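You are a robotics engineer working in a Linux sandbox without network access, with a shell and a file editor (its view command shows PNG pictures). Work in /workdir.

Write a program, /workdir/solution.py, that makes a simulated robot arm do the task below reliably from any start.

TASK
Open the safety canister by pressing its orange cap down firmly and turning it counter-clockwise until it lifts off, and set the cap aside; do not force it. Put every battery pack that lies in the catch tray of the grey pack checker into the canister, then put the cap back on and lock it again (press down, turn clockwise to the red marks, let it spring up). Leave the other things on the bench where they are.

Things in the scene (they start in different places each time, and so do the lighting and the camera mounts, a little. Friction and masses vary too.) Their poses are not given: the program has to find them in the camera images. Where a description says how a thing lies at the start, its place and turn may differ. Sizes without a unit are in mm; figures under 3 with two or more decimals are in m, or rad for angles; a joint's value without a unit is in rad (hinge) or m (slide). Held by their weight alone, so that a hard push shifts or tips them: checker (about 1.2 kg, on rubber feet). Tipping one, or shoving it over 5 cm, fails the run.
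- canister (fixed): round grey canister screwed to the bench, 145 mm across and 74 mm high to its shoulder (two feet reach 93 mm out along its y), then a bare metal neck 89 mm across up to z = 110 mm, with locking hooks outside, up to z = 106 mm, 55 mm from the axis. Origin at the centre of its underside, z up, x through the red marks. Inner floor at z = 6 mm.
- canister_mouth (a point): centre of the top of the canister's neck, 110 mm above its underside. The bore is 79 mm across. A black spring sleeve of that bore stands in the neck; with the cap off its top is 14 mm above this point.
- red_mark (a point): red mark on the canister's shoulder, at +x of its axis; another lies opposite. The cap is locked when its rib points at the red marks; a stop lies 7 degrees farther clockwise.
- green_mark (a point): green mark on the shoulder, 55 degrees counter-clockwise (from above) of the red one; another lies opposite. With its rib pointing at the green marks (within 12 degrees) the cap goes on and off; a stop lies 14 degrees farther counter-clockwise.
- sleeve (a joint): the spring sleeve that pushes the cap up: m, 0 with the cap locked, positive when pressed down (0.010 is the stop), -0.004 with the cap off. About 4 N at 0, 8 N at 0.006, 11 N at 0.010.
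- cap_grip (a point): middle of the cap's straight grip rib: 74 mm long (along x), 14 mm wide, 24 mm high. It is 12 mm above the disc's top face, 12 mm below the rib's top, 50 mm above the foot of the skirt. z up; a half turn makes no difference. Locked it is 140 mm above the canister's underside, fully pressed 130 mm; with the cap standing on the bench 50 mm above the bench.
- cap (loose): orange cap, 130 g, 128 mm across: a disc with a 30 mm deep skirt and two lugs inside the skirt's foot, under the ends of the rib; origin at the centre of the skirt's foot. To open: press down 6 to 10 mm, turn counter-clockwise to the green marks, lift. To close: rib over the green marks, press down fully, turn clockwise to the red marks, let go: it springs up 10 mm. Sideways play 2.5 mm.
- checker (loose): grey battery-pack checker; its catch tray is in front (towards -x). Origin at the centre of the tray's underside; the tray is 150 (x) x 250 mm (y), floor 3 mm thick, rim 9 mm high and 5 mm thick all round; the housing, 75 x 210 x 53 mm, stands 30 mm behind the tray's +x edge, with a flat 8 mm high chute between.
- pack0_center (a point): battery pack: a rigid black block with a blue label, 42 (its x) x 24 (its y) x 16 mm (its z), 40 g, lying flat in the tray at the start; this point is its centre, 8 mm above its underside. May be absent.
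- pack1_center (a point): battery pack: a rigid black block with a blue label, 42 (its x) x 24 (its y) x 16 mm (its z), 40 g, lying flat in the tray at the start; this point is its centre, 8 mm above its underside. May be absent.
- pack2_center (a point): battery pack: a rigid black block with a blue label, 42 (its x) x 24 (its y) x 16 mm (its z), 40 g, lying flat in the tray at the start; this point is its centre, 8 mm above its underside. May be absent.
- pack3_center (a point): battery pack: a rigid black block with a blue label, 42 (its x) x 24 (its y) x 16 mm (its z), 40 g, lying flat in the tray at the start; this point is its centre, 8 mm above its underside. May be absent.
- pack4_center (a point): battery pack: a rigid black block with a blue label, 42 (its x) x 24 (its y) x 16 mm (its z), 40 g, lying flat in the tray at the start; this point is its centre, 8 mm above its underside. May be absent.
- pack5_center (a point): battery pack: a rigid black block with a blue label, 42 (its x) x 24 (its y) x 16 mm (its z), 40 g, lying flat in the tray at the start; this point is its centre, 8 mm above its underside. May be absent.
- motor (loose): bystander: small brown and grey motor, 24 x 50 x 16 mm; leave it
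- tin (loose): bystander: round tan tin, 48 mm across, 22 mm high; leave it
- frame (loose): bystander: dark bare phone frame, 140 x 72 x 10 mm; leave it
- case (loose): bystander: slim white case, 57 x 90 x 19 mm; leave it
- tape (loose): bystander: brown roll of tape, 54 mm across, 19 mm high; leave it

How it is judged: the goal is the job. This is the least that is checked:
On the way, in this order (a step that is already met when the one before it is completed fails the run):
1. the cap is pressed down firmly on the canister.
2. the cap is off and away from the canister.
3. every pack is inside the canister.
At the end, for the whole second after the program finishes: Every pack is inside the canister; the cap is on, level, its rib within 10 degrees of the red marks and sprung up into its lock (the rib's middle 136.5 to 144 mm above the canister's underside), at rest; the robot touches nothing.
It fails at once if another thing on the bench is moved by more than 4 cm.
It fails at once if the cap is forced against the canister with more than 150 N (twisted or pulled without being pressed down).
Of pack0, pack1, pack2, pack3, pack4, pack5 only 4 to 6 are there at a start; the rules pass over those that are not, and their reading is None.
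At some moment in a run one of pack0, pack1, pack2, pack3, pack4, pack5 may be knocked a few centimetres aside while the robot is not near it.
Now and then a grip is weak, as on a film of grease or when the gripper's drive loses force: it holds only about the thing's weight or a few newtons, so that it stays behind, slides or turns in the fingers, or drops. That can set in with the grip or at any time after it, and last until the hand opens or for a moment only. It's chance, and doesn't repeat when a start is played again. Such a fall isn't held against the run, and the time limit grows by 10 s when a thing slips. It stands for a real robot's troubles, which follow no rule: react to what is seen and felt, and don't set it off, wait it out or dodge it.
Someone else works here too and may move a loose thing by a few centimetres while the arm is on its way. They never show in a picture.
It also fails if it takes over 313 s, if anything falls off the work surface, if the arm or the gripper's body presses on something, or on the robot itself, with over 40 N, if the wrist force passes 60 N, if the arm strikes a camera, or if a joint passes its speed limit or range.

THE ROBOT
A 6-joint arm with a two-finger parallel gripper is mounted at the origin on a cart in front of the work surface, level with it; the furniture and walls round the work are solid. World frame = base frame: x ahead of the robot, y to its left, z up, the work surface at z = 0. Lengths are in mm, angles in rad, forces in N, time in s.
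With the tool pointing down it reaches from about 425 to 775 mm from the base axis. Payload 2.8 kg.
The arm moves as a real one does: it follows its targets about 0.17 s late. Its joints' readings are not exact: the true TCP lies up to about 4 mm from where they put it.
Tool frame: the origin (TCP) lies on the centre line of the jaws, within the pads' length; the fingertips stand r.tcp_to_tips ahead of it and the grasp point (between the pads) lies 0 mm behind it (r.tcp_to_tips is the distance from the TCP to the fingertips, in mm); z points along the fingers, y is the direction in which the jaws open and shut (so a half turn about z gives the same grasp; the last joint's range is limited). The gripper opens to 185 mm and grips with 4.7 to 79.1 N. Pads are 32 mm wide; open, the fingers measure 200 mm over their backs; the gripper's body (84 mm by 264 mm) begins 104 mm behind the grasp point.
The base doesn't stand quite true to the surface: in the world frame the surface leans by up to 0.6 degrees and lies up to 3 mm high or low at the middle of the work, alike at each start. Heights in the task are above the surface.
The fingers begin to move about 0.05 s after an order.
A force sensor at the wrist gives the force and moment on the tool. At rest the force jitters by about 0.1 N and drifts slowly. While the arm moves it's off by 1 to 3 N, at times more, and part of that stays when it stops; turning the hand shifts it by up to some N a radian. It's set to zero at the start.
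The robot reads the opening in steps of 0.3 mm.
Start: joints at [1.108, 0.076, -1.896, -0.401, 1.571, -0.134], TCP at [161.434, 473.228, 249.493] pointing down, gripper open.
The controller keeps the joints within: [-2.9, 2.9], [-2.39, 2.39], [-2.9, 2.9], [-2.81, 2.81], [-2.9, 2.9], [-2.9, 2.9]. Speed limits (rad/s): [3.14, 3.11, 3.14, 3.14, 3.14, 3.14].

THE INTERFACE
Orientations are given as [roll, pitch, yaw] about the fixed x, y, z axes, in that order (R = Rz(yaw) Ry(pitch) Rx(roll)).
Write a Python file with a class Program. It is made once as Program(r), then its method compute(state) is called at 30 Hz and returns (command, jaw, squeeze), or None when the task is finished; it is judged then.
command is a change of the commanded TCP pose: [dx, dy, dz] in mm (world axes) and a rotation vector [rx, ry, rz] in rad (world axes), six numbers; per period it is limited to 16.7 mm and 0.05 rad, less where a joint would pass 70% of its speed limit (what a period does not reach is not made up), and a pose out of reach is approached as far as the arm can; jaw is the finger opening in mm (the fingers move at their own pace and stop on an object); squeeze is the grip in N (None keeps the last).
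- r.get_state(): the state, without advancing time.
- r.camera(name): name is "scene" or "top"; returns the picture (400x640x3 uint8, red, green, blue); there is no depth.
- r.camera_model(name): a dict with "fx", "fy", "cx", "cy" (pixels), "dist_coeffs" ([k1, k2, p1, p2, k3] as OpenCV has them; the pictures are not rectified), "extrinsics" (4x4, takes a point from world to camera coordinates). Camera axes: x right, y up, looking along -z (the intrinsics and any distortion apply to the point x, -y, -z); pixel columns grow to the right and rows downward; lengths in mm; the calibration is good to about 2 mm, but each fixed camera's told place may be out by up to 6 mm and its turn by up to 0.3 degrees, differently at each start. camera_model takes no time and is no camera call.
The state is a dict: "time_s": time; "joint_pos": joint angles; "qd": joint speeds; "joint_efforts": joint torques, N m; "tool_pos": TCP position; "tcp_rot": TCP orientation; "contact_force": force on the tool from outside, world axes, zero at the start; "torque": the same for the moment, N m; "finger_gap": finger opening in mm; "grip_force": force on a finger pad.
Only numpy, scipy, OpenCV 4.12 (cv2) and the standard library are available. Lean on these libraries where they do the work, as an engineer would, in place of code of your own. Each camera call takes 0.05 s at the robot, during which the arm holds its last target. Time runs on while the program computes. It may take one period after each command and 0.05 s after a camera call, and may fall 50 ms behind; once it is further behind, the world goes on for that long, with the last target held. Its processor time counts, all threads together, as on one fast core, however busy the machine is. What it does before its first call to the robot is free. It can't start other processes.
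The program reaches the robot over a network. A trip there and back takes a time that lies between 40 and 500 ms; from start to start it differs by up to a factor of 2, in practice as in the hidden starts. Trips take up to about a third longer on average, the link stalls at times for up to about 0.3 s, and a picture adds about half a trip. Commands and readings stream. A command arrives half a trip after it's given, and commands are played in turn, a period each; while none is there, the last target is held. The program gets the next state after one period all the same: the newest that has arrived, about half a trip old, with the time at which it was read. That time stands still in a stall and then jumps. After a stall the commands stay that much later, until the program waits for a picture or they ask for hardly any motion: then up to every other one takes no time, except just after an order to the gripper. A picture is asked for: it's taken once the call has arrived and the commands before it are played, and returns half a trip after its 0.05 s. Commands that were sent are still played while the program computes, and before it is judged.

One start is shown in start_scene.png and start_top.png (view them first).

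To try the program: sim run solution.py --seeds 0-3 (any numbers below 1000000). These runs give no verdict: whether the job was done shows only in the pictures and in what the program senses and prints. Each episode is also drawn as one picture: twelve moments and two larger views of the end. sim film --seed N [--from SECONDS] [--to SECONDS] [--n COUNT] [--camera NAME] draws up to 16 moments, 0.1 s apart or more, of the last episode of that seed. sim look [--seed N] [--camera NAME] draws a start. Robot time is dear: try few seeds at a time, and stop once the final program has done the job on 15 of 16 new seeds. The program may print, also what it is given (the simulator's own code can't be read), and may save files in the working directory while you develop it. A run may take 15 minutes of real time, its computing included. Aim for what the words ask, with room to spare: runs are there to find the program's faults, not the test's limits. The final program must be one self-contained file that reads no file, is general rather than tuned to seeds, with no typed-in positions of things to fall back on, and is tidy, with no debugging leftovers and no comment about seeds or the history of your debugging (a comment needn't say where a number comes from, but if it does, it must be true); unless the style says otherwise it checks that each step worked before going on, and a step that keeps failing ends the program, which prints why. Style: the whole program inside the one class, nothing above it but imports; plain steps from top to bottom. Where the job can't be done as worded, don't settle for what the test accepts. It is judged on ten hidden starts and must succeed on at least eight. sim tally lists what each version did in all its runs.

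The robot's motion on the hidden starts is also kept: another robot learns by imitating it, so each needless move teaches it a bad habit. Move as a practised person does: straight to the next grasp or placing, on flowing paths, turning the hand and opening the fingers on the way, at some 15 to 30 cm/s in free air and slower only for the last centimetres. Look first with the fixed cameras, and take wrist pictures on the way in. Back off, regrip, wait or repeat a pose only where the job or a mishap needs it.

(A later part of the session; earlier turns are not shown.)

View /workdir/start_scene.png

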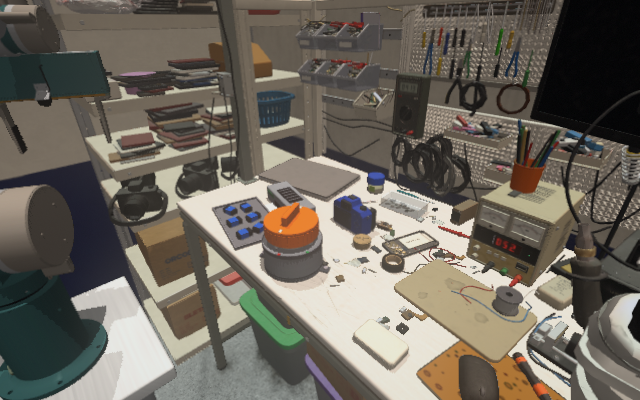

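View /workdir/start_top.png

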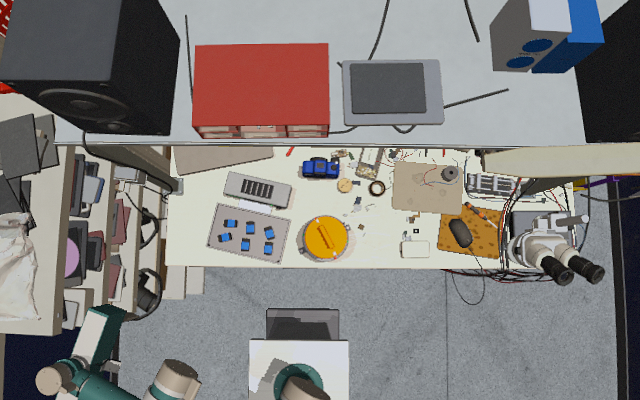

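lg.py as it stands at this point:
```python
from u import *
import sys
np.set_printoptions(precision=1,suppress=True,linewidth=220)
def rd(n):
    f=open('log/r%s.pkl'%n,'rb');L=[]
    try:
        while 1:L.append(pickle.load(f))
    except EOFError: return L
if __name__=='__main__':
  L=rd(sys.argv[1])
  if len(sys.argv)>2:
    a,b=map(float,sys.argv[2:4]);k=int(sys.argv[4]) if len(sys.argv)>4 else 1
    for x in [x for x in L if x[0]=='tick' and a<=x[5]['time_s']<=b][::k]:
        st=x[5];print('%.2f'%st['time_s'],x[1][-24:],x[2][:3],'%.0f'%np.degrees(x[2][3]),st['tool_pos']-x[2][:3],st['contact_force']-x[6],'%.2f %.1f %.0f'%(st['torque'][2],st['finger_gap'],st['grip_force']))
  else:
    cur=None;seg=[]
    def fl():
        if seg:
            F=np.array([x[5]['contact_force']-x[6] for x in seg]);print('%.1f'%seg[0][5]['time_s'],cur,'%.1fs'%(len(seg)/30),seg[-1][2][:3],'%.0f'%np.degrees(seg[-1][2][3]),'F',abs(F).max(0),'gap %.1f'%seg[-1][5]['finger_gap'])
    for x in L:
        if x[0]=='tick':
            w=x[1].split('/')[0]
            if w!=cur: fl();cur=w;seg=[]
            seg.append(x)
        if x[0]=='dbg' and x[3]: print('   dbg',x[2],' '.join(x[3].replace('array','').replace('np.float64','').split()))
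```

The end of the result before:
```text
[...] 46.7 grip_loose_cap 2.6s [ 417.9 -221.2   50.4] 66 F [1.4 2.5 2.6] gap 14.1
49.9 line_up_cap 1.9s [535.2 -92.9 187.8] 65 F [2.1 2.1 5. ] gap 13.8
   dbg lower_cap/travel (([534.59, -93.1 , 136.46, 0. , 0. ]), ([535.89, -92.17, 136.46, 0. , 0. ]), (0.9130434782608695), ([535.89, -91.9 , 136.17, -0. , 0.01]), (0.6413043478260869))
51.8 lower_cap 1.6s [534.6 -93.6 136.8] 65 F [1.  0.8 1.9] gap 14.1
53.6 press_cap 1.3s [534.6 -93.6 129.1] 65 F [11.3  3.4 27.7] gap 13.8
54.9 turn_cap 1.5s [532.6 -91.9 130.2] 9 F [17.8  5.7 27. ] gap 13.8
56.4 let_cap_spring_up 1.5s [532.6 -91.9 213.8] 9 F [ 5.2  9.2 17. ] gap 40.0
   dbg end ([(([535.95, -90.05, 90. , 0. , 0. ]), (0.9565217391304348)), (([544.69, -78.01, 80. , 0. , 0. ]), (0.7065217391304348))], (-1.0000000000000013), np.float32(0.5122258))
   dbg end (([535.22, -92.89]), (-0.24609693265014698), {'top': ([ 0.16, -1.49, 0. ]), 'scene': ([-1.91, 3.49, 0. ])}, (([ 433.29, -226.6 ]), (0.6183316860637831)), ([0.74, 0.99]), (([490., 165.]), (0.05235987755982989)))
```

View /workdir/pics/film_45_3.png

```bash
cd /workdir; python3 lg.py 3 3.6 10.3 2; python3 lg.py 3 10.3 14.2 2; python3 lg.py 3 19.9 20.7; python3 lg.py 3 43.6 44.5
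```

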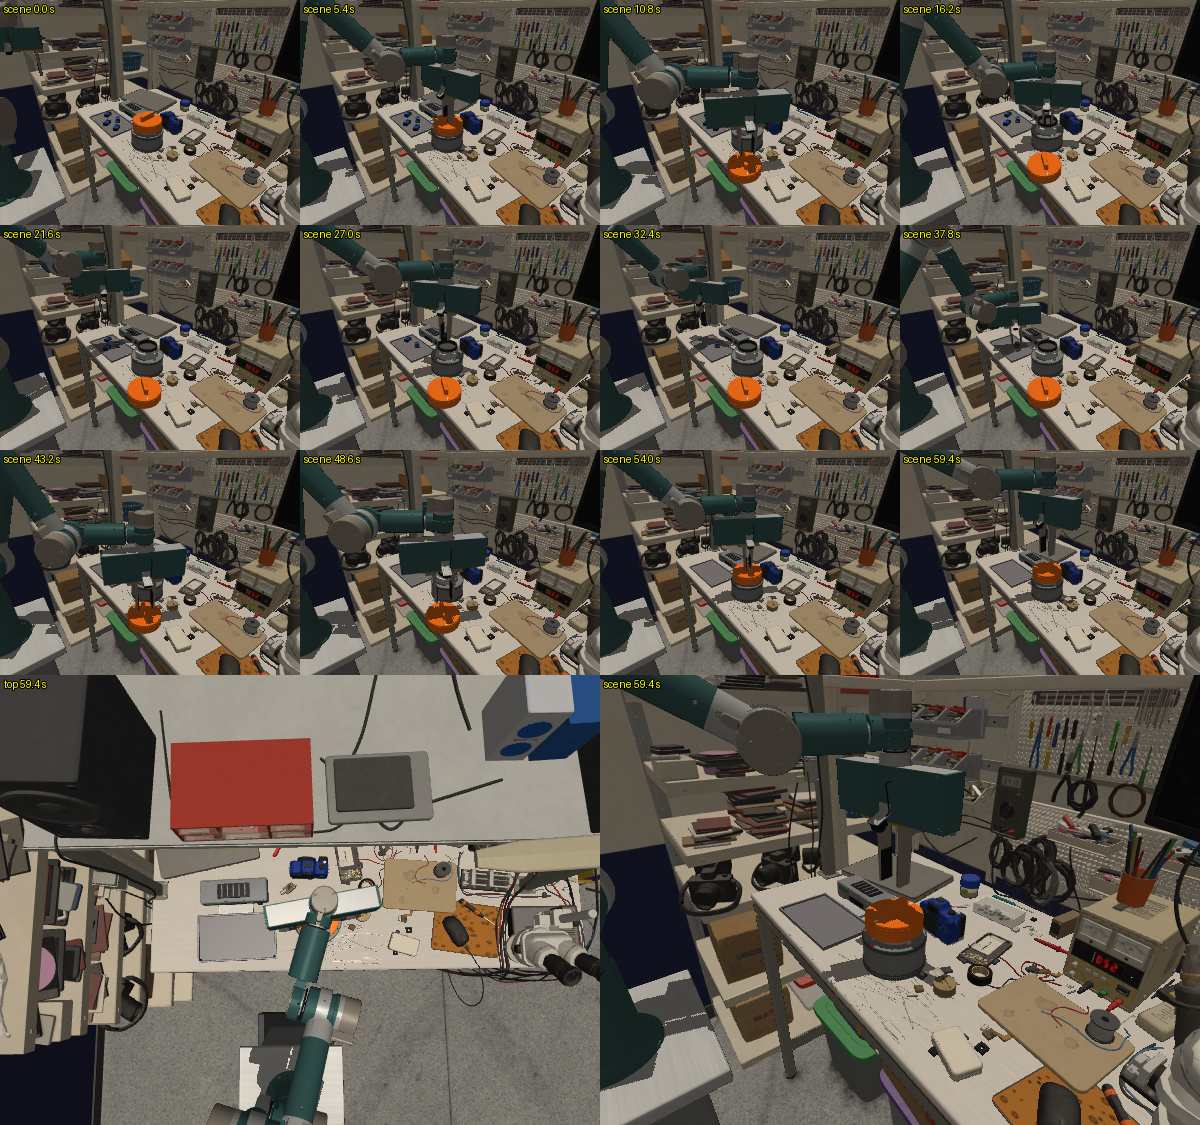

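```text
3.62 /calibrate/settle/arrive [534.3 -91.9 156. ] 9 [-0.6  3.7 16.3] [ 1.  -2.7 -0.5] -0.02 52.2 0
3.68 /calibrate/settle/arrive [534.3 -91.9 156. ] 9 [-0.3  1.6  9.7] [ 0.8 -2.1 -0.7] -0.02 52.2 0
3.75 /calibrate/settle/arrive [534.3 -91.9 156. ] 9 [-0.4  0.9  5.4] [ 0.2 -1.4 -0.9] -0.01 52.2 0
3.82 /calibrate/settle/arrive [534.3 -91.9 156. ] 9 [-0.2  0.8  3.5] [ 0.7 -1.4 -0.4] -0.02 52.2 0
3.89 /calibrate/settle/arrive [534.3 -91.9 156. ] 9 [0.3 0.6 2.9] [ 0.3 -1.4 -0.2] -0.01 52.2 0
3.96 /calibrate/settle/arrive [534.3 -91.9 156. ] 9 [0.6 0.5 2.6] [ 0.4 -1.4 -0.1] -0.00 52.2 0
4.02 reach_seated_cap/travel [535.  -91.4 157.5] 9 [-0.   0.1  0.8] [0. 0. 0.] -0.00 52.2 0
4.22 reach_seated_cap/travel [535.  -91.7 154.7] 9 [-0.3  0.5  2.6] [-0.1 -0.   0.1] -0.01 52.2 0
4.28 reach_seated_cap/travel [535.1 -92.2 150.9] 9 [-0.4  0.9  6.2] [-0.4  0.1  0.3] -0.01 49.9 0
4.36 reach_seated_cap/travel [535.2 -92.6 147.1] 9 [-0.2  1.2  9.5] [-0.3 -0.3  0.5] -0.02 39.0 0
4.42 reach_seated_cap/travel [535.2 -92.9 144. ] 9 [-0.   1.2 11.2] [-0.3  0.1  0.7] -0.00 32.5 0
4.48 press_cap/creep [535.2 -92.9 142.3] 9 [-0.1  0.8  9.8] [-0.2  0.2  0.6] -0.01 30.5 0
4.55 press_cap/creep [535.2 -92.9 140.7] 9 [-0.4  0.5  7.6] [-0.2  0.4  0.1] -0.01 30.2 0
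4.62 press_cap/creep [535.2 -92.9 139. ] 9 [-0.7  0.3  5.5] [-0.3  0.  -0.5] -0.02 30.2 0
4.68 press_cap/creep [535.2 -92.9 137.3] 9 [-0.9  0.1  4.5] [-0.2 -0.2 -0.3] -0.02 29.8 0
4.76 press_cap/creep [535.2 -92.9 135.7] 9 [-0.7 -0.   4.1] [-0.4  0.2 -0.4] -0.01 29.8 0
4.82 press_cap/creep [535.2 -92.9 134. ] 9 [-0.5 -0.1  4.6] [-2.5  0.9  3. ] 0.02 29.8 1
4.88 press_cap/creep [535.2 -92.9 132.3] 9 [-0.4 -0.1  4.9] [-3.7  1.2  3.6] 0.03 30.2 2
4.95 press_cap/creep [535.2 -92.9 130.7] 9 [-0.4 -0.1  5. ] [-5.1  1.2  4.6] 0.04 30.2 2
5.03 press_cap/creep [535.2 -92.9 129.5] 9 [-0.4 -0.1  4.4] [-5.1  1.4  5.7] 0.07 30.2 3
5.09 press_cap/creep [535.2 -92.9 128.8] 9 [-0.4 -0.1  3.4] [-6.1  1.5  7.1] 0.07 30.2 3
5.15 press_cap/creep [535.2 -92.9 128.2] 9 [-0.3  0.1  2.7] [-3.5  5.9  7.3] -0.01 28.9 4
5.22 press_cap/creep [535.2 -92.9 127.5] 9 [0.3 0.5 2.4] [-2.4  7.1  8.8] -0.04 20.0 4
5.29 press_cap/creep [535.2 -92.9 126.8] 9 [0.5 0.2 2.2] [-4.3  1.9  8.7] -0.04 18.0 6
5.35 press_cap [535.2 -92.9 129. ] 9 [ 0.8  0.1 -0.2] [-11.3   4.4  21.1] 0.03 18.0 11
5.42 press_cap/wait [535.2 -92.9 129. ] 9 [ 1.4 -0.6  0. ] [-0.1 -4.7 14.3] 0.19 13.8 55
5.48 press_cap/wait [535.2 -92.9 129. ] 9 [ 1.6 -0.7 -0.2] [-10.6   2.   26.3] 0.05 13.8 58
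5.55 press_cap/wait [535.2 -92.9 129. ] 9 [ 1.6 -0.7 -0.2] [-9.9  1.9 24.4] 0.05 13.8 58
5.62 turn_cap [535.1 -92.9 129. ] 9 [ 1.7 -0.8 -0.3] [-9.9  2.  24.5] 0.06 13.8 58
5.68 turn_cap [535.  -92.8 129.1] 11 [ 1.9 -0.8 -0.4] [-9.9  2.  24.5] 0.06 13.8 58
5.75 turn_cap [534.9 -92.8 129.2] 13 [ 2.  -0.8 -0.5] [-9.7  2.1 24.6] -0.02 13.8 57
5.82 turn_cap [534.9 -92.9 129.3] 15 [ 2.1 -0.8 -0.5] [-1.2  1.2 19.2] -0.25 13.8 56
5.88 turn_cap [534.9 -92.9 129.3] 19 [ 2.1 -0.7 -0.4] [ 2.   2.5 17.2] -0.34 13.8 56
5.95 turn_cap [534.9 -92.9 129.3] 22 [ 2.1 -0.6 -0.4] [ 2.9  1.9 17.4] -0.34 13.8 56
6.03 turn_cap [534.9 -92.9 129.3] 26 [ 2.1 -0.6 -0.4] [ 2.1  2.3 17.3] -0.35 13.8 56
6.09 turn_cap [534.9 -92.9 129.3] 30 [ 2.1 -0.5 -0.5] [-0.7  3.1 18.9] -0.43 13.8 56
6.16 turn_cap [534.9 -93.  129.3] 35 [ 2.1 -0.5 -0.5] [-1.5  2.7 19.5] -0.42 13.8 55
6.22 turn_cap [534.9 -93.  129.3] 39 [ 2.1 -0.4 -0.5] [ 0.8  2.9 18.4] -0.39 13.8 55
6.28 turn_cap [534.9 -93.  129.4] 43 [ 2.1 -0.4 -0.5] [ 1.7  3.3 18.9] -0.37 13.8 55
6.35 turn_cap [534.9 -93.  129.4] 47 [ 2.2 -0.3 -0.5] [ 3.6  3.8 18.2] -0.35 13.8 55
6.42 turn_cap [534.9 -93.1 129.4] 51 [ 2.2 -0.2 -0.5] [ 4.3  3.1 18.8] -0.36 13.8 55
6.48 turn_cap [534.9 -93.1 129.4] 55 [ 2.2 -0.1 -0.5] [ 4.   3.4 20. ] -0.36 13.8 55
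6.56 turn_cap [534.9 -93.1 129.5] 58 [ 2.1  0.  -0.7] [-5.4  6.5 23.1] -0.58 13.8 55
6.62 turn_cap [534.6 -92.9 129.6] 61 [ 2.3 -0.1 -0.9] [-15.9  10.6  31.8] -0.80 13.8 56
6.69 turn_cap [534.4 -92.8 129.8] 63 [ 2.5 -0.3 -1. ] [-11.2   7.9  25.5] -0.58 13.8 56
6.75 turn_cap [534.2 -92.7 129.9] 64 [ 2.7 -0.4 -1.1] [-10.3   7.   26.1] -0.59 13.8 56
6.83 turn_cap [534.2 -92.6 129.9] 65 [ 2.8 -0.4 -1.1] [-5.6  5.6 21.1] -0.44 13.8 55
6.88 turn_cap [534.2 -92.6 130. ] 65 [ 2.8 -0.4 -0.9] [-1.6  5.8 17.3] -0.38 13.8 54
6.95 turn_cap [534.2 -92.6 130. ] 65 [ 2.9 -0.4 -0.8] [ 1.4  5.5 14.7] -0.32 13.8 53
7.02 set_cap_aside/travel [534.2 -92.6 130.9] 65 [ 2.9 -0.5 -1.6] [ 3.1  4.6 13.3] -0.29 13.8 53
7.08 set_cap_aside/travel [534.2 -92.6 133.8] 65 [ 2.9 -0.5 -4.5] [ 4.   3.2 10.5] -0.24 14.1 29
7.16 set_cap_aside/travel [534.2 -92.6 137.8] 65 [ 2.9 -0.5 -8.5] [ 3.8  3.8 10.4] -0.28 14.1 30
7.22 set_cap_aside/travel [534.2 -92.6 141.7] 65 [  2.7  -0.5 -12.3] [7.2 2.2 8.5] -0.29 13.8 27
7.28 set_cap_aside/travel [534.2 -92.6 145.7] 65 [  1.5  -0.2 -15.8] [ 5.7 -1.7  8.3] -0.16 13.8 27
7.32 set_cap_aside/travel [534.2 -92.6 149.7] 65 [  0.7   0.  -19.2] [ 4.5 -1.3  7.2] -0.15 13.8 27
7.42 set_cap_aside/travel [534.2 -92.6 153.8] 65 [ -0.5   0.4 -19.5] [ 3.5 -0.5  4.8] -0.14 13.8 27
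7.48 set_cap_aside/travel [534.2 -92.6 160.5] 65 [ -0.7   0.4 -23. ] [2.8 0.1 3.6] -0.11 13.8 27
7.56 set_cap_aside/travel [534.2 -92.6 171.2] 65 [ -1.5   0.6 -31.2] [1.8 0.6 1. ] -0.09 13.8 27
7.62 set_cap_aside/travel [533.7 -93.2 185.2] 65 [ -1.6   1.2 -43. ] [ 0.3  1.3 -0.7] -0.04 13.8 27
7.69 set_cap_aside/travel [530.8 -97.1 196.2] 65 [  0.9   5.1 -49.6] [ 1.1  1.3 -3.2] 0.01 13.8 26
7.75 set_cap_aside/travel [ 525.3 -104.3  202.6] 65 [  6.4  12.3 -50.8] [ 0.2  1.4 -2.9] 0.01 13.8 26
7.82 set_cap_aside/travel [ 516.8 -115.5  204.8] 65 [ 14.7  23.4 -44.9] [-1.   0.4 -2.3] 0.00 13.8 26
7.88 set_cap_aside/travel [ 506.1 -129.8  204.8] 65 [ 25.3  37.2 -33.9] [-0.3  1.6 -1.2] 0.00 13.8 26
7.95 set_cap_aside/travel [ 495.  -144.5  204.8] 65 [ 35.7  49.3 -21.8] [-0.1  2.5 -0.1] 0.00 13.8 26
8.02 set_cap_aside/travel [ 483.8 -159.2  204.8] 65 [ 44.   58.7 -12. ] [0.  2.2 0.8] -0.00 13.8 26
8.09 set_cap_aside/travel [ 472.7 -174.   204.8] 65 [49.5 63.  -4.2] [1.1 2.7 0.1] 0.01 13.8 26
8.16 set_cap_aside/travel [ 461.6 -188.7  204.8] 65 [53.  65.3 -0.3] [-0.1  1.3 -0.2] -0.00 13.8 26
8.22 set_cap_aside/travel [ 450.8 -202.9  204.8] 65 [54.7 67.7  0.3] [-1.2  1.5 -1.2] 0.00 13.8 26
8.28 set_cap_aside/travel [ 442.3 -214.2  202.6] 65 [51.6 65.   1.9] [-0.9  1.7 -0.8] -0.01 13.8 26
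8.36 set_cap_aside/travel [ 436.8 -221.5  196.3] 64 [43.7 56.3  7.5] [ 0.1  1.2 -1.3] 0.00 13.8 26
8.43 set_cap_aside/travel [ 433.9 -225.4  185.4] 64 [35.2 45.7 18.1] [-0.7  0.  -1.3] -0.01 13.8 26
8.48 set_cap_aside/travel [ 433.4 -226.   169.6] 65 [26.5 33.9 33.9] [-0.6  0.5 -0.9] -0.00 13.8 26
8.55 set_cap_aside/travel [ 433.4 -226.   151.2] 65 [17.4 21.  51.5] [-0.8  0.1 -0.7] -0.01 13.8 26
8.62 set_cap_aside/travel [ 433.4 -226.   132.8] 65 [10.5 11.  66.9] [-2.1  0.1 -0.9] -0.01 13.8 26
8.69 set_cap_aside/travel [ 433.4 -226.   114.3] 65 [ 6.   3.3 78.6] [-1.4  0.5  0.9] -0.02 13.8 26
8.75 set_cap_aside/travel [ 433.4 -226.    97.2] 65 [ 4.4  0.  85.8] [-1.2  0.6 -0. ] 0.01 13.8 26
8.82 set_cap_aside/travel [ 433.4 -226.    84. ] 65 [ 3.3 -1.6 83.3] [-0.9  0.9 -0.9] -0.01 13.8 26
8.88 set_cap_aside/travel [ 433.4 -226.    74.6] 65 [ 2.6 -2.  74.5] [-0.4  0.1 -1.6] 0.00 13.8 26
8.95 set_cap_aside/travel [ 433.4 -226.    69.2] 65 [ 2.2 -2.  61.3] [-0.   1.  -1.5] 0.00 13.8 26
9.02 set_cap_aside/travel [ 433.4 -226.    65.9] 65 [ 1.6 -1.7 46.6] [ 0.2  1.3 -2.8] -0.00 13.8 26
9.08 set_cap_aside/travel [ 433.4 -226.    62.6] 65 [ 0.9 -1.3 33.9] [ 0.   2.3 -3.1] -0.01 13.8 26
9.15 set_cap_aside/travel [ 433.4 -226.    59.3] 65 [ 0.3 -0.9 24.6] [ 0.   1.  -3.1] -0.00 13.8 26
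9.22 set_cap_aside/travel [ 433.4 -226.    56. ] 65 [-0.  -0.6 19.2] [-0.8  1.6 -2.6] -0.01 13.8 26
9.28 set_cap_aside/travel [ 433.4 -226.    53.8] 65 [ 0.1 -0.8 16. ] [-0.8  1.3 -2. ] -0.02 13.8 26
9.36 set_cap_aside/creep [ 433.4 -226.    53.8] 65 [ 0.6 -1.1 11.9] [-0.9  1.2 -1.3] 0.01 13.8 26
9.43 set_cap_aside/creep [ 433.4 -226.    53.8] 65 [ 0.9 -1.3  8.6] [-0.9  1.1 -1. ] -0.01 13.8 26
9.48 set_cap_aside/creep [ 433.4 -226.    53.4] 65 [ 0.7 -1.1  5.7] [-0.5  0.7 -1. ] -0.01 13.8 26
9.56 set_cap_aside/creep [ 433.4 -226.    52.6] 65 [-0.  -0.7  2.8] [-0.5  0.6 -1.5] 0.00 13.8 26
9.62 set_cap_aside/creep [ 433.4 -226.    51.8] 65 [-0.4 -0.4  1.7] [-0.7  1.3 -1.8] -0.00 13.8 26
9.68 set_cap_aside/creep [ 433.4 -226.    51. ] 65 [-0.3 -0.5  1.9] [-0.6  1.2 -1.5] 0.00 13.8 26
9.75 set_cap_aside/creep [ 433.4 -226.    50.2] 65 [-0.1 -0.6  2.1] [-0.3  1.1 -1.1] -0.01 13.8 26
9.82 set_cap_aside/creep [ 433.4 -226.    49.4] 65 [-0.1 -0.6  2.2] [-0.3  1.2 -1.3] 0.00 13.8 26
9.89 set_cap_aside/creep [ 433.4 -226.    48.6] 65 [-0.2 -0.5  2. ] [-0.5  1.  -1.3] 0.01 13.8 26
9.95 set_cap_aside/creep [ 433.4 -226.    47.8] 65 [-0.3 -0.5  1.9] [-0.5  1.1 -1.2] -0.00 13.8 26
10.02 set_cap_aside/wait [ 433.4 -226.    49.4] 65 [ 0.1 -0.7 -0.1] [-3.   2.1  7.8] 0.17 14.1 26
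10.08 set_cap_aside/wait [ 433.4 -226.    49.4] 65 [ 0.4 -1.  -0.5] [-3.7  1.2 10.2] 0.14 14.1 27
10.28 pick_pack/travel [ 433.4 -226.    51.3] 65 [ 0.9 -1.3 -2.4] [ 3.1 -0.7 10.5] -0.02 34.4 6
10.32 pick_pack/travel [ 433.4 -226.    53.8] 65 [ 0.9 -1.3 -4.8] [ 3.1 -0.8 11.5] -0.01 40.0 7
10.38 pick_pack/travel [ 433.4 -226.    61.6] 65 [  0.8  -1.3 -12.6] [-9.8  6.3 23.3] -0.01 41.0 13
10.44 pick_pack/travel [ 433.4 -226.    73.2] 65 [  0.8  -1.2 -24.3] [-0.9 -0.1  5.4] 0.02 40.3 5
10.51 pick_pack/travel [ 433.4 -226.    88.8] 65 [ -1.    0.  -39.8] [-0.7  1.3 -0.7] -0.01 40.0 0
10.58 pick_pack/travel [ 433.4 -226.   107.1] 65 [ -3.8   2.  -54.7] [-0.7  1.6 -2.3] -0.00 40.0 0
10.65 pick_pack/travel [ 433.4 -226.   125.6] 65 [ -4.7   2.7 -64.9] [-1.9  1.5 -3. ] -0.01 40.0 0
10.71 pick_pack/travel [ 433.4 -225.4  143.2] 64 [ -4.4   1.8 -71.9] [ 0.3  1.4 -1.6] -0.00 40.0 0
10.78 pick_pack/travel [ 434.  -221.   156.5] 64 [ -4.4  -3.  -70.3] [-1.   1.6 -2.3] 0.00 40.0 0
10.85 pick_pack/travel [ 435.1 -212.7  164.9] 64 [ -4.8 -11.8 -59.5] [ 0.3  2.  -1.2] -0.01 40.0 0
10.91 pick_pack/travel [ 436.8 -199.6  169.3] 63 [ -5.8 -25.4 -48.2] [-0.7  0.7  0.4] 0.00 40.0 0
10.98 pick_pack/travel [ 439.  -182.5  169.8] 62 [ -7.  -41.3 -30.3] [-0.4 -0.7  1. ] 0.00 40.0 0
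11.05 pick_pack/travel [ 441.2 -164.7  169.8] 61 [ -8.1 -54.  -17.9] [-1.  -0.1  1.7] -0.00 40.0 0
11.08 pick_pack/travel [ 443.5 -147.   169.8] 59 [ -9.7 -67.5 -13.5] [-0.8  0.3  0.5] -0.00 40.0 0
11.18 pick_pack/travel [ 445.8 -129.3  169.8] 58 [ -8.  -67.2  -4.7] [0.2 1.5 0.6] 0.00 40.0 0
11.24 pick_pack/travel [ 448.1 -111.5  169.8] 57 [ -7.9 -73.1  -2.3] [-0.6  3.6  1. ] 0.00 40.0 0
11.31 pick_pack/travel [450.4 -93.8 169.8] 56 [ -9.1 -79.9  -1.8] [-0.6  0.8 -0.6] 0.01 40.0 0
11.38 pick_pack/travel [452.6 -76.  169.8] 55 [ -9.9 -85.3  -2. ] [0.  0.6 0.3] -0.00 40.0 0
11.45 pick_pack/travel [454.9 -58.3 169.8] 54 [-10.2 -86.   -2.3] [-1.5  0.5  0. ] -0.01 40.0 0
11.51 pick_pack/travel [457.2 -40.5 169.8] 53 [-10.8 -89.1  -2.5] [-0.3  1.4 -0.2] -0.01 40.0 0
11.58 pick_pack/travel [459.5 -22.8 169.8] 51 [-10.7 -87.2  -2.7] [-0.8  1.2  0.5] -0.01 40.0 0
11.64 pick_pack/travel [461.8  -5.  169.8] 50 [-11.  -89.5  -2.8] [ 0.4  0.1 -0.2] -0.00 40.0 0
11.72 pick_pack/travel [464.   12.7 169.8] 49 [-10.7 -87.3  -2.8] [-0.7  1.7 -0.3] 0.00 40.0 0
11.78 pick_pack/travel [466.3  30.5 169.8] 48 [-11.  -89.6  -2.9] [-0.8  0.4 -0.6] -0.01 40.0 0
11.85 pick_pack/travel [468.6  48.2 169.8] 47 [-11.1 -87.3  -2.9] [ 0.4  1.3 -1.1] -0.01 40.0 0
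11.91 pick_pack/travel [470.7  64.7 168.7] 46 [-12.1 -88.1  -1.9] [0.6 0.4 0.7] -0.02 40.0 0
11.98 pick_pack/travel [472.3  76.7 163.4] 45 [-12.  -80.    3.2] [-0.3  1.8 -1.2] -0.00 40.0 0
12.04 pick_pack/travel [473.2  84.2 154. ] 45 [-10.7 -72.1  12.9] [-0.3  0.7 -0.6] 0.01 40.0 0
12.12 pick_pack/travel [473.7  87.6 139.6] 44 [ -8.1 -55.9  27.6] [-0.1  1.4  0.9] -0.00 40.0 0
12.18 pick_pack/travel [473.7  87.8 121.5] 44 [ -6.3 -41.4  45. ] [0.1 1.3 2. ] -0.00 40.0 0
12.24 pick_pack/travel [473.7  87.8 103.2] 44 [ -5.  -26.9  60.1] [-0.6  2.   1.6] -0.00 40.0 0
12.31 pick_pack/travel [473.7  87.8  87.6] 44 [ -1.8 -15.8  71.1] [-1.   2.4  1.7] -0.01 40.0 0
12.38 pick_pack/travel [473.7  87.8  75.9] 44 [ 2.  -8.6 74.9] [0.1 2.7 2.5] -0.00 40.0 0
12.44 pick_pack/travel [473.7  87.8  68.2] 44 [ 3.  -4.8 68.7] [0.4 1.4 0.7] 0.00 40.0 0
12.52 pick_pack/travel [473.7  87.8  64.7] 44 [ 2.4 -3.1 52.5] [-0.1  0.3  0.3] -0.01 40.0 0
12.57 pick_pack/travel [473.7  87.8  62.8] 44 [ 1.4 -2.7 39.1] [0. 0. 0.] 0.00 40.0 0
12.84 pick_pack/travel [473.7  87.8  59.5] 44 [-1.  -2.5  4.6] [-0.3 -0.5  0.3] -0.01 40.0 0
12.91 pick_pack/travel [473.7  87.8  52. ] 44 [-0.4 -2.2 11.2] [ 0.2 -0.1  0.7] -0.01 40.0 0
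12.97 pick_pack/travel [473.7  87.8  42.4] 44 [ 0.5 -1.6 20.7] [ 0.2 -0.1  1.4] -0.00 40.0 0
13.05 pick_pack/travel [473.7  87.8  34.7] 44 [ 1.5 -1.1 26.8] [ 0.  -0.2  2.4] -0.00 40.0 0
13.12 pick_pack/travel [473.7  87.8  30.3] 44 [ 1.7 -0.7 26.5] [-0.  -0.5  1.9] -0.01 40.0 0
13.18 pick_pack/travel [473.7  87.8  26.4] 44 [ 1.1 -0.6 24.7] [ 0.1 -0.2  1.1] -0.01 40.0 0
13.25 pick_pack/travel [473.7  87.8  22.5] 44 [ 0.9 -0.5 21. ] [-0.5 -0.6  1.1] -0.01 40.0 0
13.31 pick_pack/travel [473.7  87.8  19.6] 44 [ 0.4 -0.5 17.8] [-0.6 -0.6  1.1] -0.01 40.0 0
13.38 ick_pack/close_on/arrive [473.7  87.8  18.8] 44 [-0.1 -0.6 12.9] [ 0.7 -0.7  1.7] -0.02 40.0 0
13.44 ick_pack/close_on/arrive [473.7  87.8  18.8] 44 [-0.  -0.6  8.4] [-0.  -0.2  1.1] -0.00 40.0 0
13.52 ick_pack/close_on/arrive [473.7  87.8  18.8] 44 [-0.  -0.6  4. ] [-0.  -0.5  0.6] 0.00 40.0 0
13.57 pick_pack/close_on [473.7  87.8  18.8] 44 [-0.3 -0.5  1.2] [-0.3 -0.4 -0.1] -0.00 40.0 0
13.64 pick_pack/close_on [473.7  87.8  18.8] 44 [-0.6 -0.4 -0.6] [ 0.2 -0.2  0.9] -0.01 40.0 0
13.71 pick_pack/close_on [473.7  87.8  18.8] 44 [-0.4 -0.2 -1. ] [-0.1 -0.3  1.1] -0.01 38.7 0
13.78 pick_pack/close_on [473.7  87.8  18.8] 44 [-0.1 -0.2 -1. ] [-0.2 -0.5  1.6] -0.00 29.8 0
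13.84 put_pack/travel [473.7  87.8  19.7] 44 [-0.  -0.1 -1.9] [-0.1 -0.2  1. ] -0.01 23.9 12
13.91 put_pack/travel [473.7  87.8  23.3] 44 [-0.  -0.1 -5.4] [-0.6 -0.3  2.5] -0.00 23.9 12
13.97 put_pack/travel [473.7  87.8  31.2] 44 [ -0.   -0.1 -13.4] [-1.  -0.3  3.3] -0.00 23.9 12
14.04 put_pack/travel [473.7  87.8  43.1] 44 [ -0.   -0.1 -25.3] [-0.7 -0.4  2.9] 0.00 23.9 12
14.11 put_pack/travel [473.7  87.8  59. ] 44 [ -1.1  -0.2 -40.8] [-0.4  0.1 -0.3] -0.00 23.9 12
14.18 put_pack/travel [473.7  87.8  77.5] 44 [ -3.3  -0.3 -56.1] [ 0.4 -0.5 -0.7] -0.01 23.9 12
19.93 pick_pack/close_on [519.8 155.9  18.8] 63 [-0.5 -0.3  0.1] [-0.5 -0.9  1.1] -0.00 40.0 0
19.96 pick_pack/close_on [519.8 155.9  18.8] 63 [-0.6 -0.3 -0.6] [-0.6 -0.7  1.1] -0.01 40.0 0
19.99 pick_pack/close_on [519.8 155.9  18.8] 63 [-0.5 -0.3 -0.9] [-0.2 -0.5  1.1] -0.01 40.0 0
20.02 pick_pack/close_on [519.8 155.9  18.8] 63 [-0.4 -0.2 -1.1] [-0.4 -0.6  1.4] -0.00 38.7 0
20.06 pick_pack/close_on [519.8 155.9  18.8] 63 [-0.3 -0.2 -1. ] [-0.3 -0.5  1.3] 0.00 34.8 0
20.09 pick_pack/close_on [519.8 155.9  18.8] 63 [-0.2 -0.2 -1. ] [-0.3 -0.7  1.4] 0.00 29.8 0
20.12 pick_pack/close_on [519.8 155.9  18.8] 63 [-0.1 -0.1 -0.9] [-0.3 -0.6  1.3] -0.01 23.9 1
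20.16 put_pack/travel [519.8 155.9  19.7] 63 [-0.1 -0.1 -1.9] [-0.4 -0.9  1. ] 0.01 23.9 12
20.19 put_pack/travel [519.8 155.9  20.7] 63 [-0.1 -0.1 -2.9] [-0.5 -0.9  1.6] 0.00 23.9 12
20.23 put_pack/travel [519.8 155.9  23.3] 63 [-0.  -0.1 -5.4] [-0.6 -0.8  2. ] -0.01 23.9 12
20.26 put_pack/travel [519.8 155.9  26.7] 63 [-0.  -0.1 -8.9] [-0.9 -1.   2.5] -0.00 23.9 12
20.29 put_pack/travel [519.8 155.9  31.2] 63 [ -0.   -0.1 -13.4] [-1.  -1.   2.7] 0.00 23.9 12
20.33 put_pack/travel [519.8 155.9  36.6] 63 [ -0.   -0.1 -18.8] [-0.5 -0.7  1.9] -0.01 23.9 5
20.37 put_pack/travel [519.8 155.9  43. ] 63 [ -0.   -0.1 -25.2] [-0.2 -0.8  1.4] 0.00 23.9 3
20.39 put_pack/travel [519.8 155.9  50.5] 63 [ -0.1  -0.1 -32.6] [ 0.1 -1.   0.7] 0.01 23.9 2
20.43 put_pack/travel [519.8 155.9  58.9] 63 [ -1.   -0.3 -40.5] [ 0.1 -1.  -0.4] 0.01 23.9 2
20.46 put_pack/travel [519.8 155.9  68.1] 63 [ -1.8  -0.4 -48.9] [ 0.2 -1.2 -0.7] -0.01 23.9 2
20.49 put_pack/travel [519.8 155.9  77.4] 63 [ -2.7  -0.6 -56. ] [-0.3 -1.1  0.1] -0.01 23.9 2
20.52 put_pack/travel [519.8 155.9  86.7] 63 [ -3.6  -0.7 -62.1] [ 0.3 -1.   0.2] -0.00 23.9 2
20.57 put_pack/travel [519.8 155.6  95.9] 63 [ -4.8  -0.6 -66.1] [ 0.3 -1.  -0.5] -0.01 23.9 2
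20.59 recover/wait [519.8 155.6  95.9] 63 [ -5.3  -0.6 -62.1] [-0.4 -0.6 -0.5] 0.00 18.0 0
20.62 recover/wait [519.8 155.6  95.9] 63 [ -5.5  -0.7 -55.8] [-0.6 -0.9 -1.2] -0.01 8.9 0
20.66 recover/wait [519.8 155.6  95.9] 63 [ -5.4  -0.7 -48.4] [-0.3 -1.7 -0.2] 0.00 4.3 0
20.69 recover/wait [519.8 155.6  95.9] 63 [ -5.   -0.6 -40.2] [-1.6 -1.8  0. ] -0.00 2.3 0
43.60 grip_loose_cap/close_on [ 422.  -221.    50.4] 66 [-0.1 -0.2  1. ] [-0.1  0.2 -0.3] -0.00 47.9 0
43.63 grip_loose_cap/close_on [ 422.  -221.    50.4] 66 [-0.2 -0.1  0.2] [-0.3 -0.  -0.4] -0.02 47.9 0
43.67 grip_loose_cap/close_on [ 422.  -221.    50.4] 66 [-0.3 -0.1 -0.4] [-0.5 -0.2 -0.4] -0.00 47.9 0
43.70 grip_loose_cap/close_on [ 422.  -221.    50.4] 66 [-0.3 -0.1 -0.7] [-0.8  0.1 -0.2] -0.01 46.6 0
43.74 grip_loose_cap/close_on [ 422.  -221.    50.4] 66 [-0.2 -0.1 -0.9] [-0.7  0.4  0. ] -0.00 41.7 0
43.77 grip_loose_cap/close_on [ 422.  -221.    50.4] 66 [-0.2 -0.2 -0.9] [-0.8  0.2 -0. ] 0.00 36.4 0
43.81 grip_loose_cap/close_on [ 422.  -221.    50.4] 66 [-0.2 -0.3 -0.9] [-0.9  0.3  0.2] 0.00 30.5 0
43.83 grip_loose_cap/close_on [ 422.  -221.    50.4] 66 [-0.2 -0.3 -0.9] [-0.9  0.2 -0.1] 0.00 26.2 0
43.87 grip_loose_cap/close_on [ 422.  -221.    50.4] 66 [-0.1 -0.3 -1. ] [-0.8  0.4  0.1] 0.00 20.0 0
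43.91 grip_loose_cap/close_on [ 422.  -221.    50.4] 66 [-0.1 -0.4 -1. ] [-1.4  0.3  2.7] -0.02 14.1 20
43.93 line_up_cap/travel [ 422.  -221.    51.3] 66 [-0.1 -0.4 -1.9] [-1.3  1.1  2.6] -0.02 14.1 20
43.98 line_up_cap/travel [ 422.  -221.    52.3] 66 [-0.1 -0.4 -2.9] [-1.4  1.1  3.3] 0.00 14.1 20
44.00 line_up_cap/travel [ 422.  -221.    54.8] 66 [-0.1 -0.4 -5.4] [-1.1  1.2  3.7] -0.00 14.1 20
44.04 line_up_cap/travel [ 422.  -221.    58.2] 66 [-0.1 -0.4 -8.8] [-0.8  1.1  4.4] 0.00 14.1 20
44.07 line_up_cap/travel [ 422.  -221.    62.6] 66 [ -0.2  -0.4 -13.2] [-1.4  0.4  0.7] 0.01 14.1 15
44.10 line_up_cap/travel [ 422.  -221.    67.9] 66 [ -0.1  -0.4 -18.6] [-0.9  0.4 -0. ] 0.01 14.1 6
44.13 line_up_cap/travel [ 422.  -221.    74.3] 66 [ -0.1  -0.3 -24.9] [-0.9  0.3 -0.3] 0.01 14.1 5
44.17 line_up_cap/travel [ 422.  -221.    81.6] 66 [ -0.6  -0.  -32.2] [ 0.3 -0.2 -0.6] 0.01 14.1 5
44.21 line_up_cap/travel [ 422.  -221.    89.8] 66 [ -1.7   0.7 -40.4] [-0.3  0.1 -1.8] 0.01 14.1 5
44.23 line_up_cap/travel [ 422.  -221.    98.9] 66 [ -2.7   1.3 -48.8] [-0.3 -0.2 -2. ] 0.01 14.1 5
44.27 line_up_cap/travel [ 422.  -221.   108.2] 66 [ -4.2   2.3 -55.6] [-0.7  0.4 -2.5] -0.01 14.1 5
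44.30 line_up_cap/travel [ 422.  -221.   117.4] 66 [ -4.7   2.7 -62.4] [-0.7  0.4 -2.4] -0.01 14.1 5
44.34 line_up_cap/travel [ 422.  -221.   126.6] 66 [ -5.    2.9 -66.1] [-0.3  0.6 -2.2] -0.00 14.1 5
44.37 line_up_cap/travel [ 422.  -221.   135.8] 66 [ -5.    2.9 -71.2] [-0.1  0.8 -2.3] -0.00 14.1 5
44.40 line_up_cap/travel [ 422. -221.  145.] 66 [ -4.9   2.8 -74. ] [-0.2  0.8 -1.6] -0.00 13.8 4
44.43 recover/wait [ 422. -221.  145.] 66 [ -4.6   2.6 -66.7] [ 0.5  0.2 -0.7] -0.01 7.5 0
44.47 recover/wait [ 422. -221.  145.] 66 [ -4.2   2.3 -58.5] [-0.2  1.  -0.7] -0.00 3.6 0
44.50 recover/wait [ 422. -221.  145.] 66 [ -3.8   2.  -49.9] [-0.2  1.4 -0.9] 0.00 2.0 0
```

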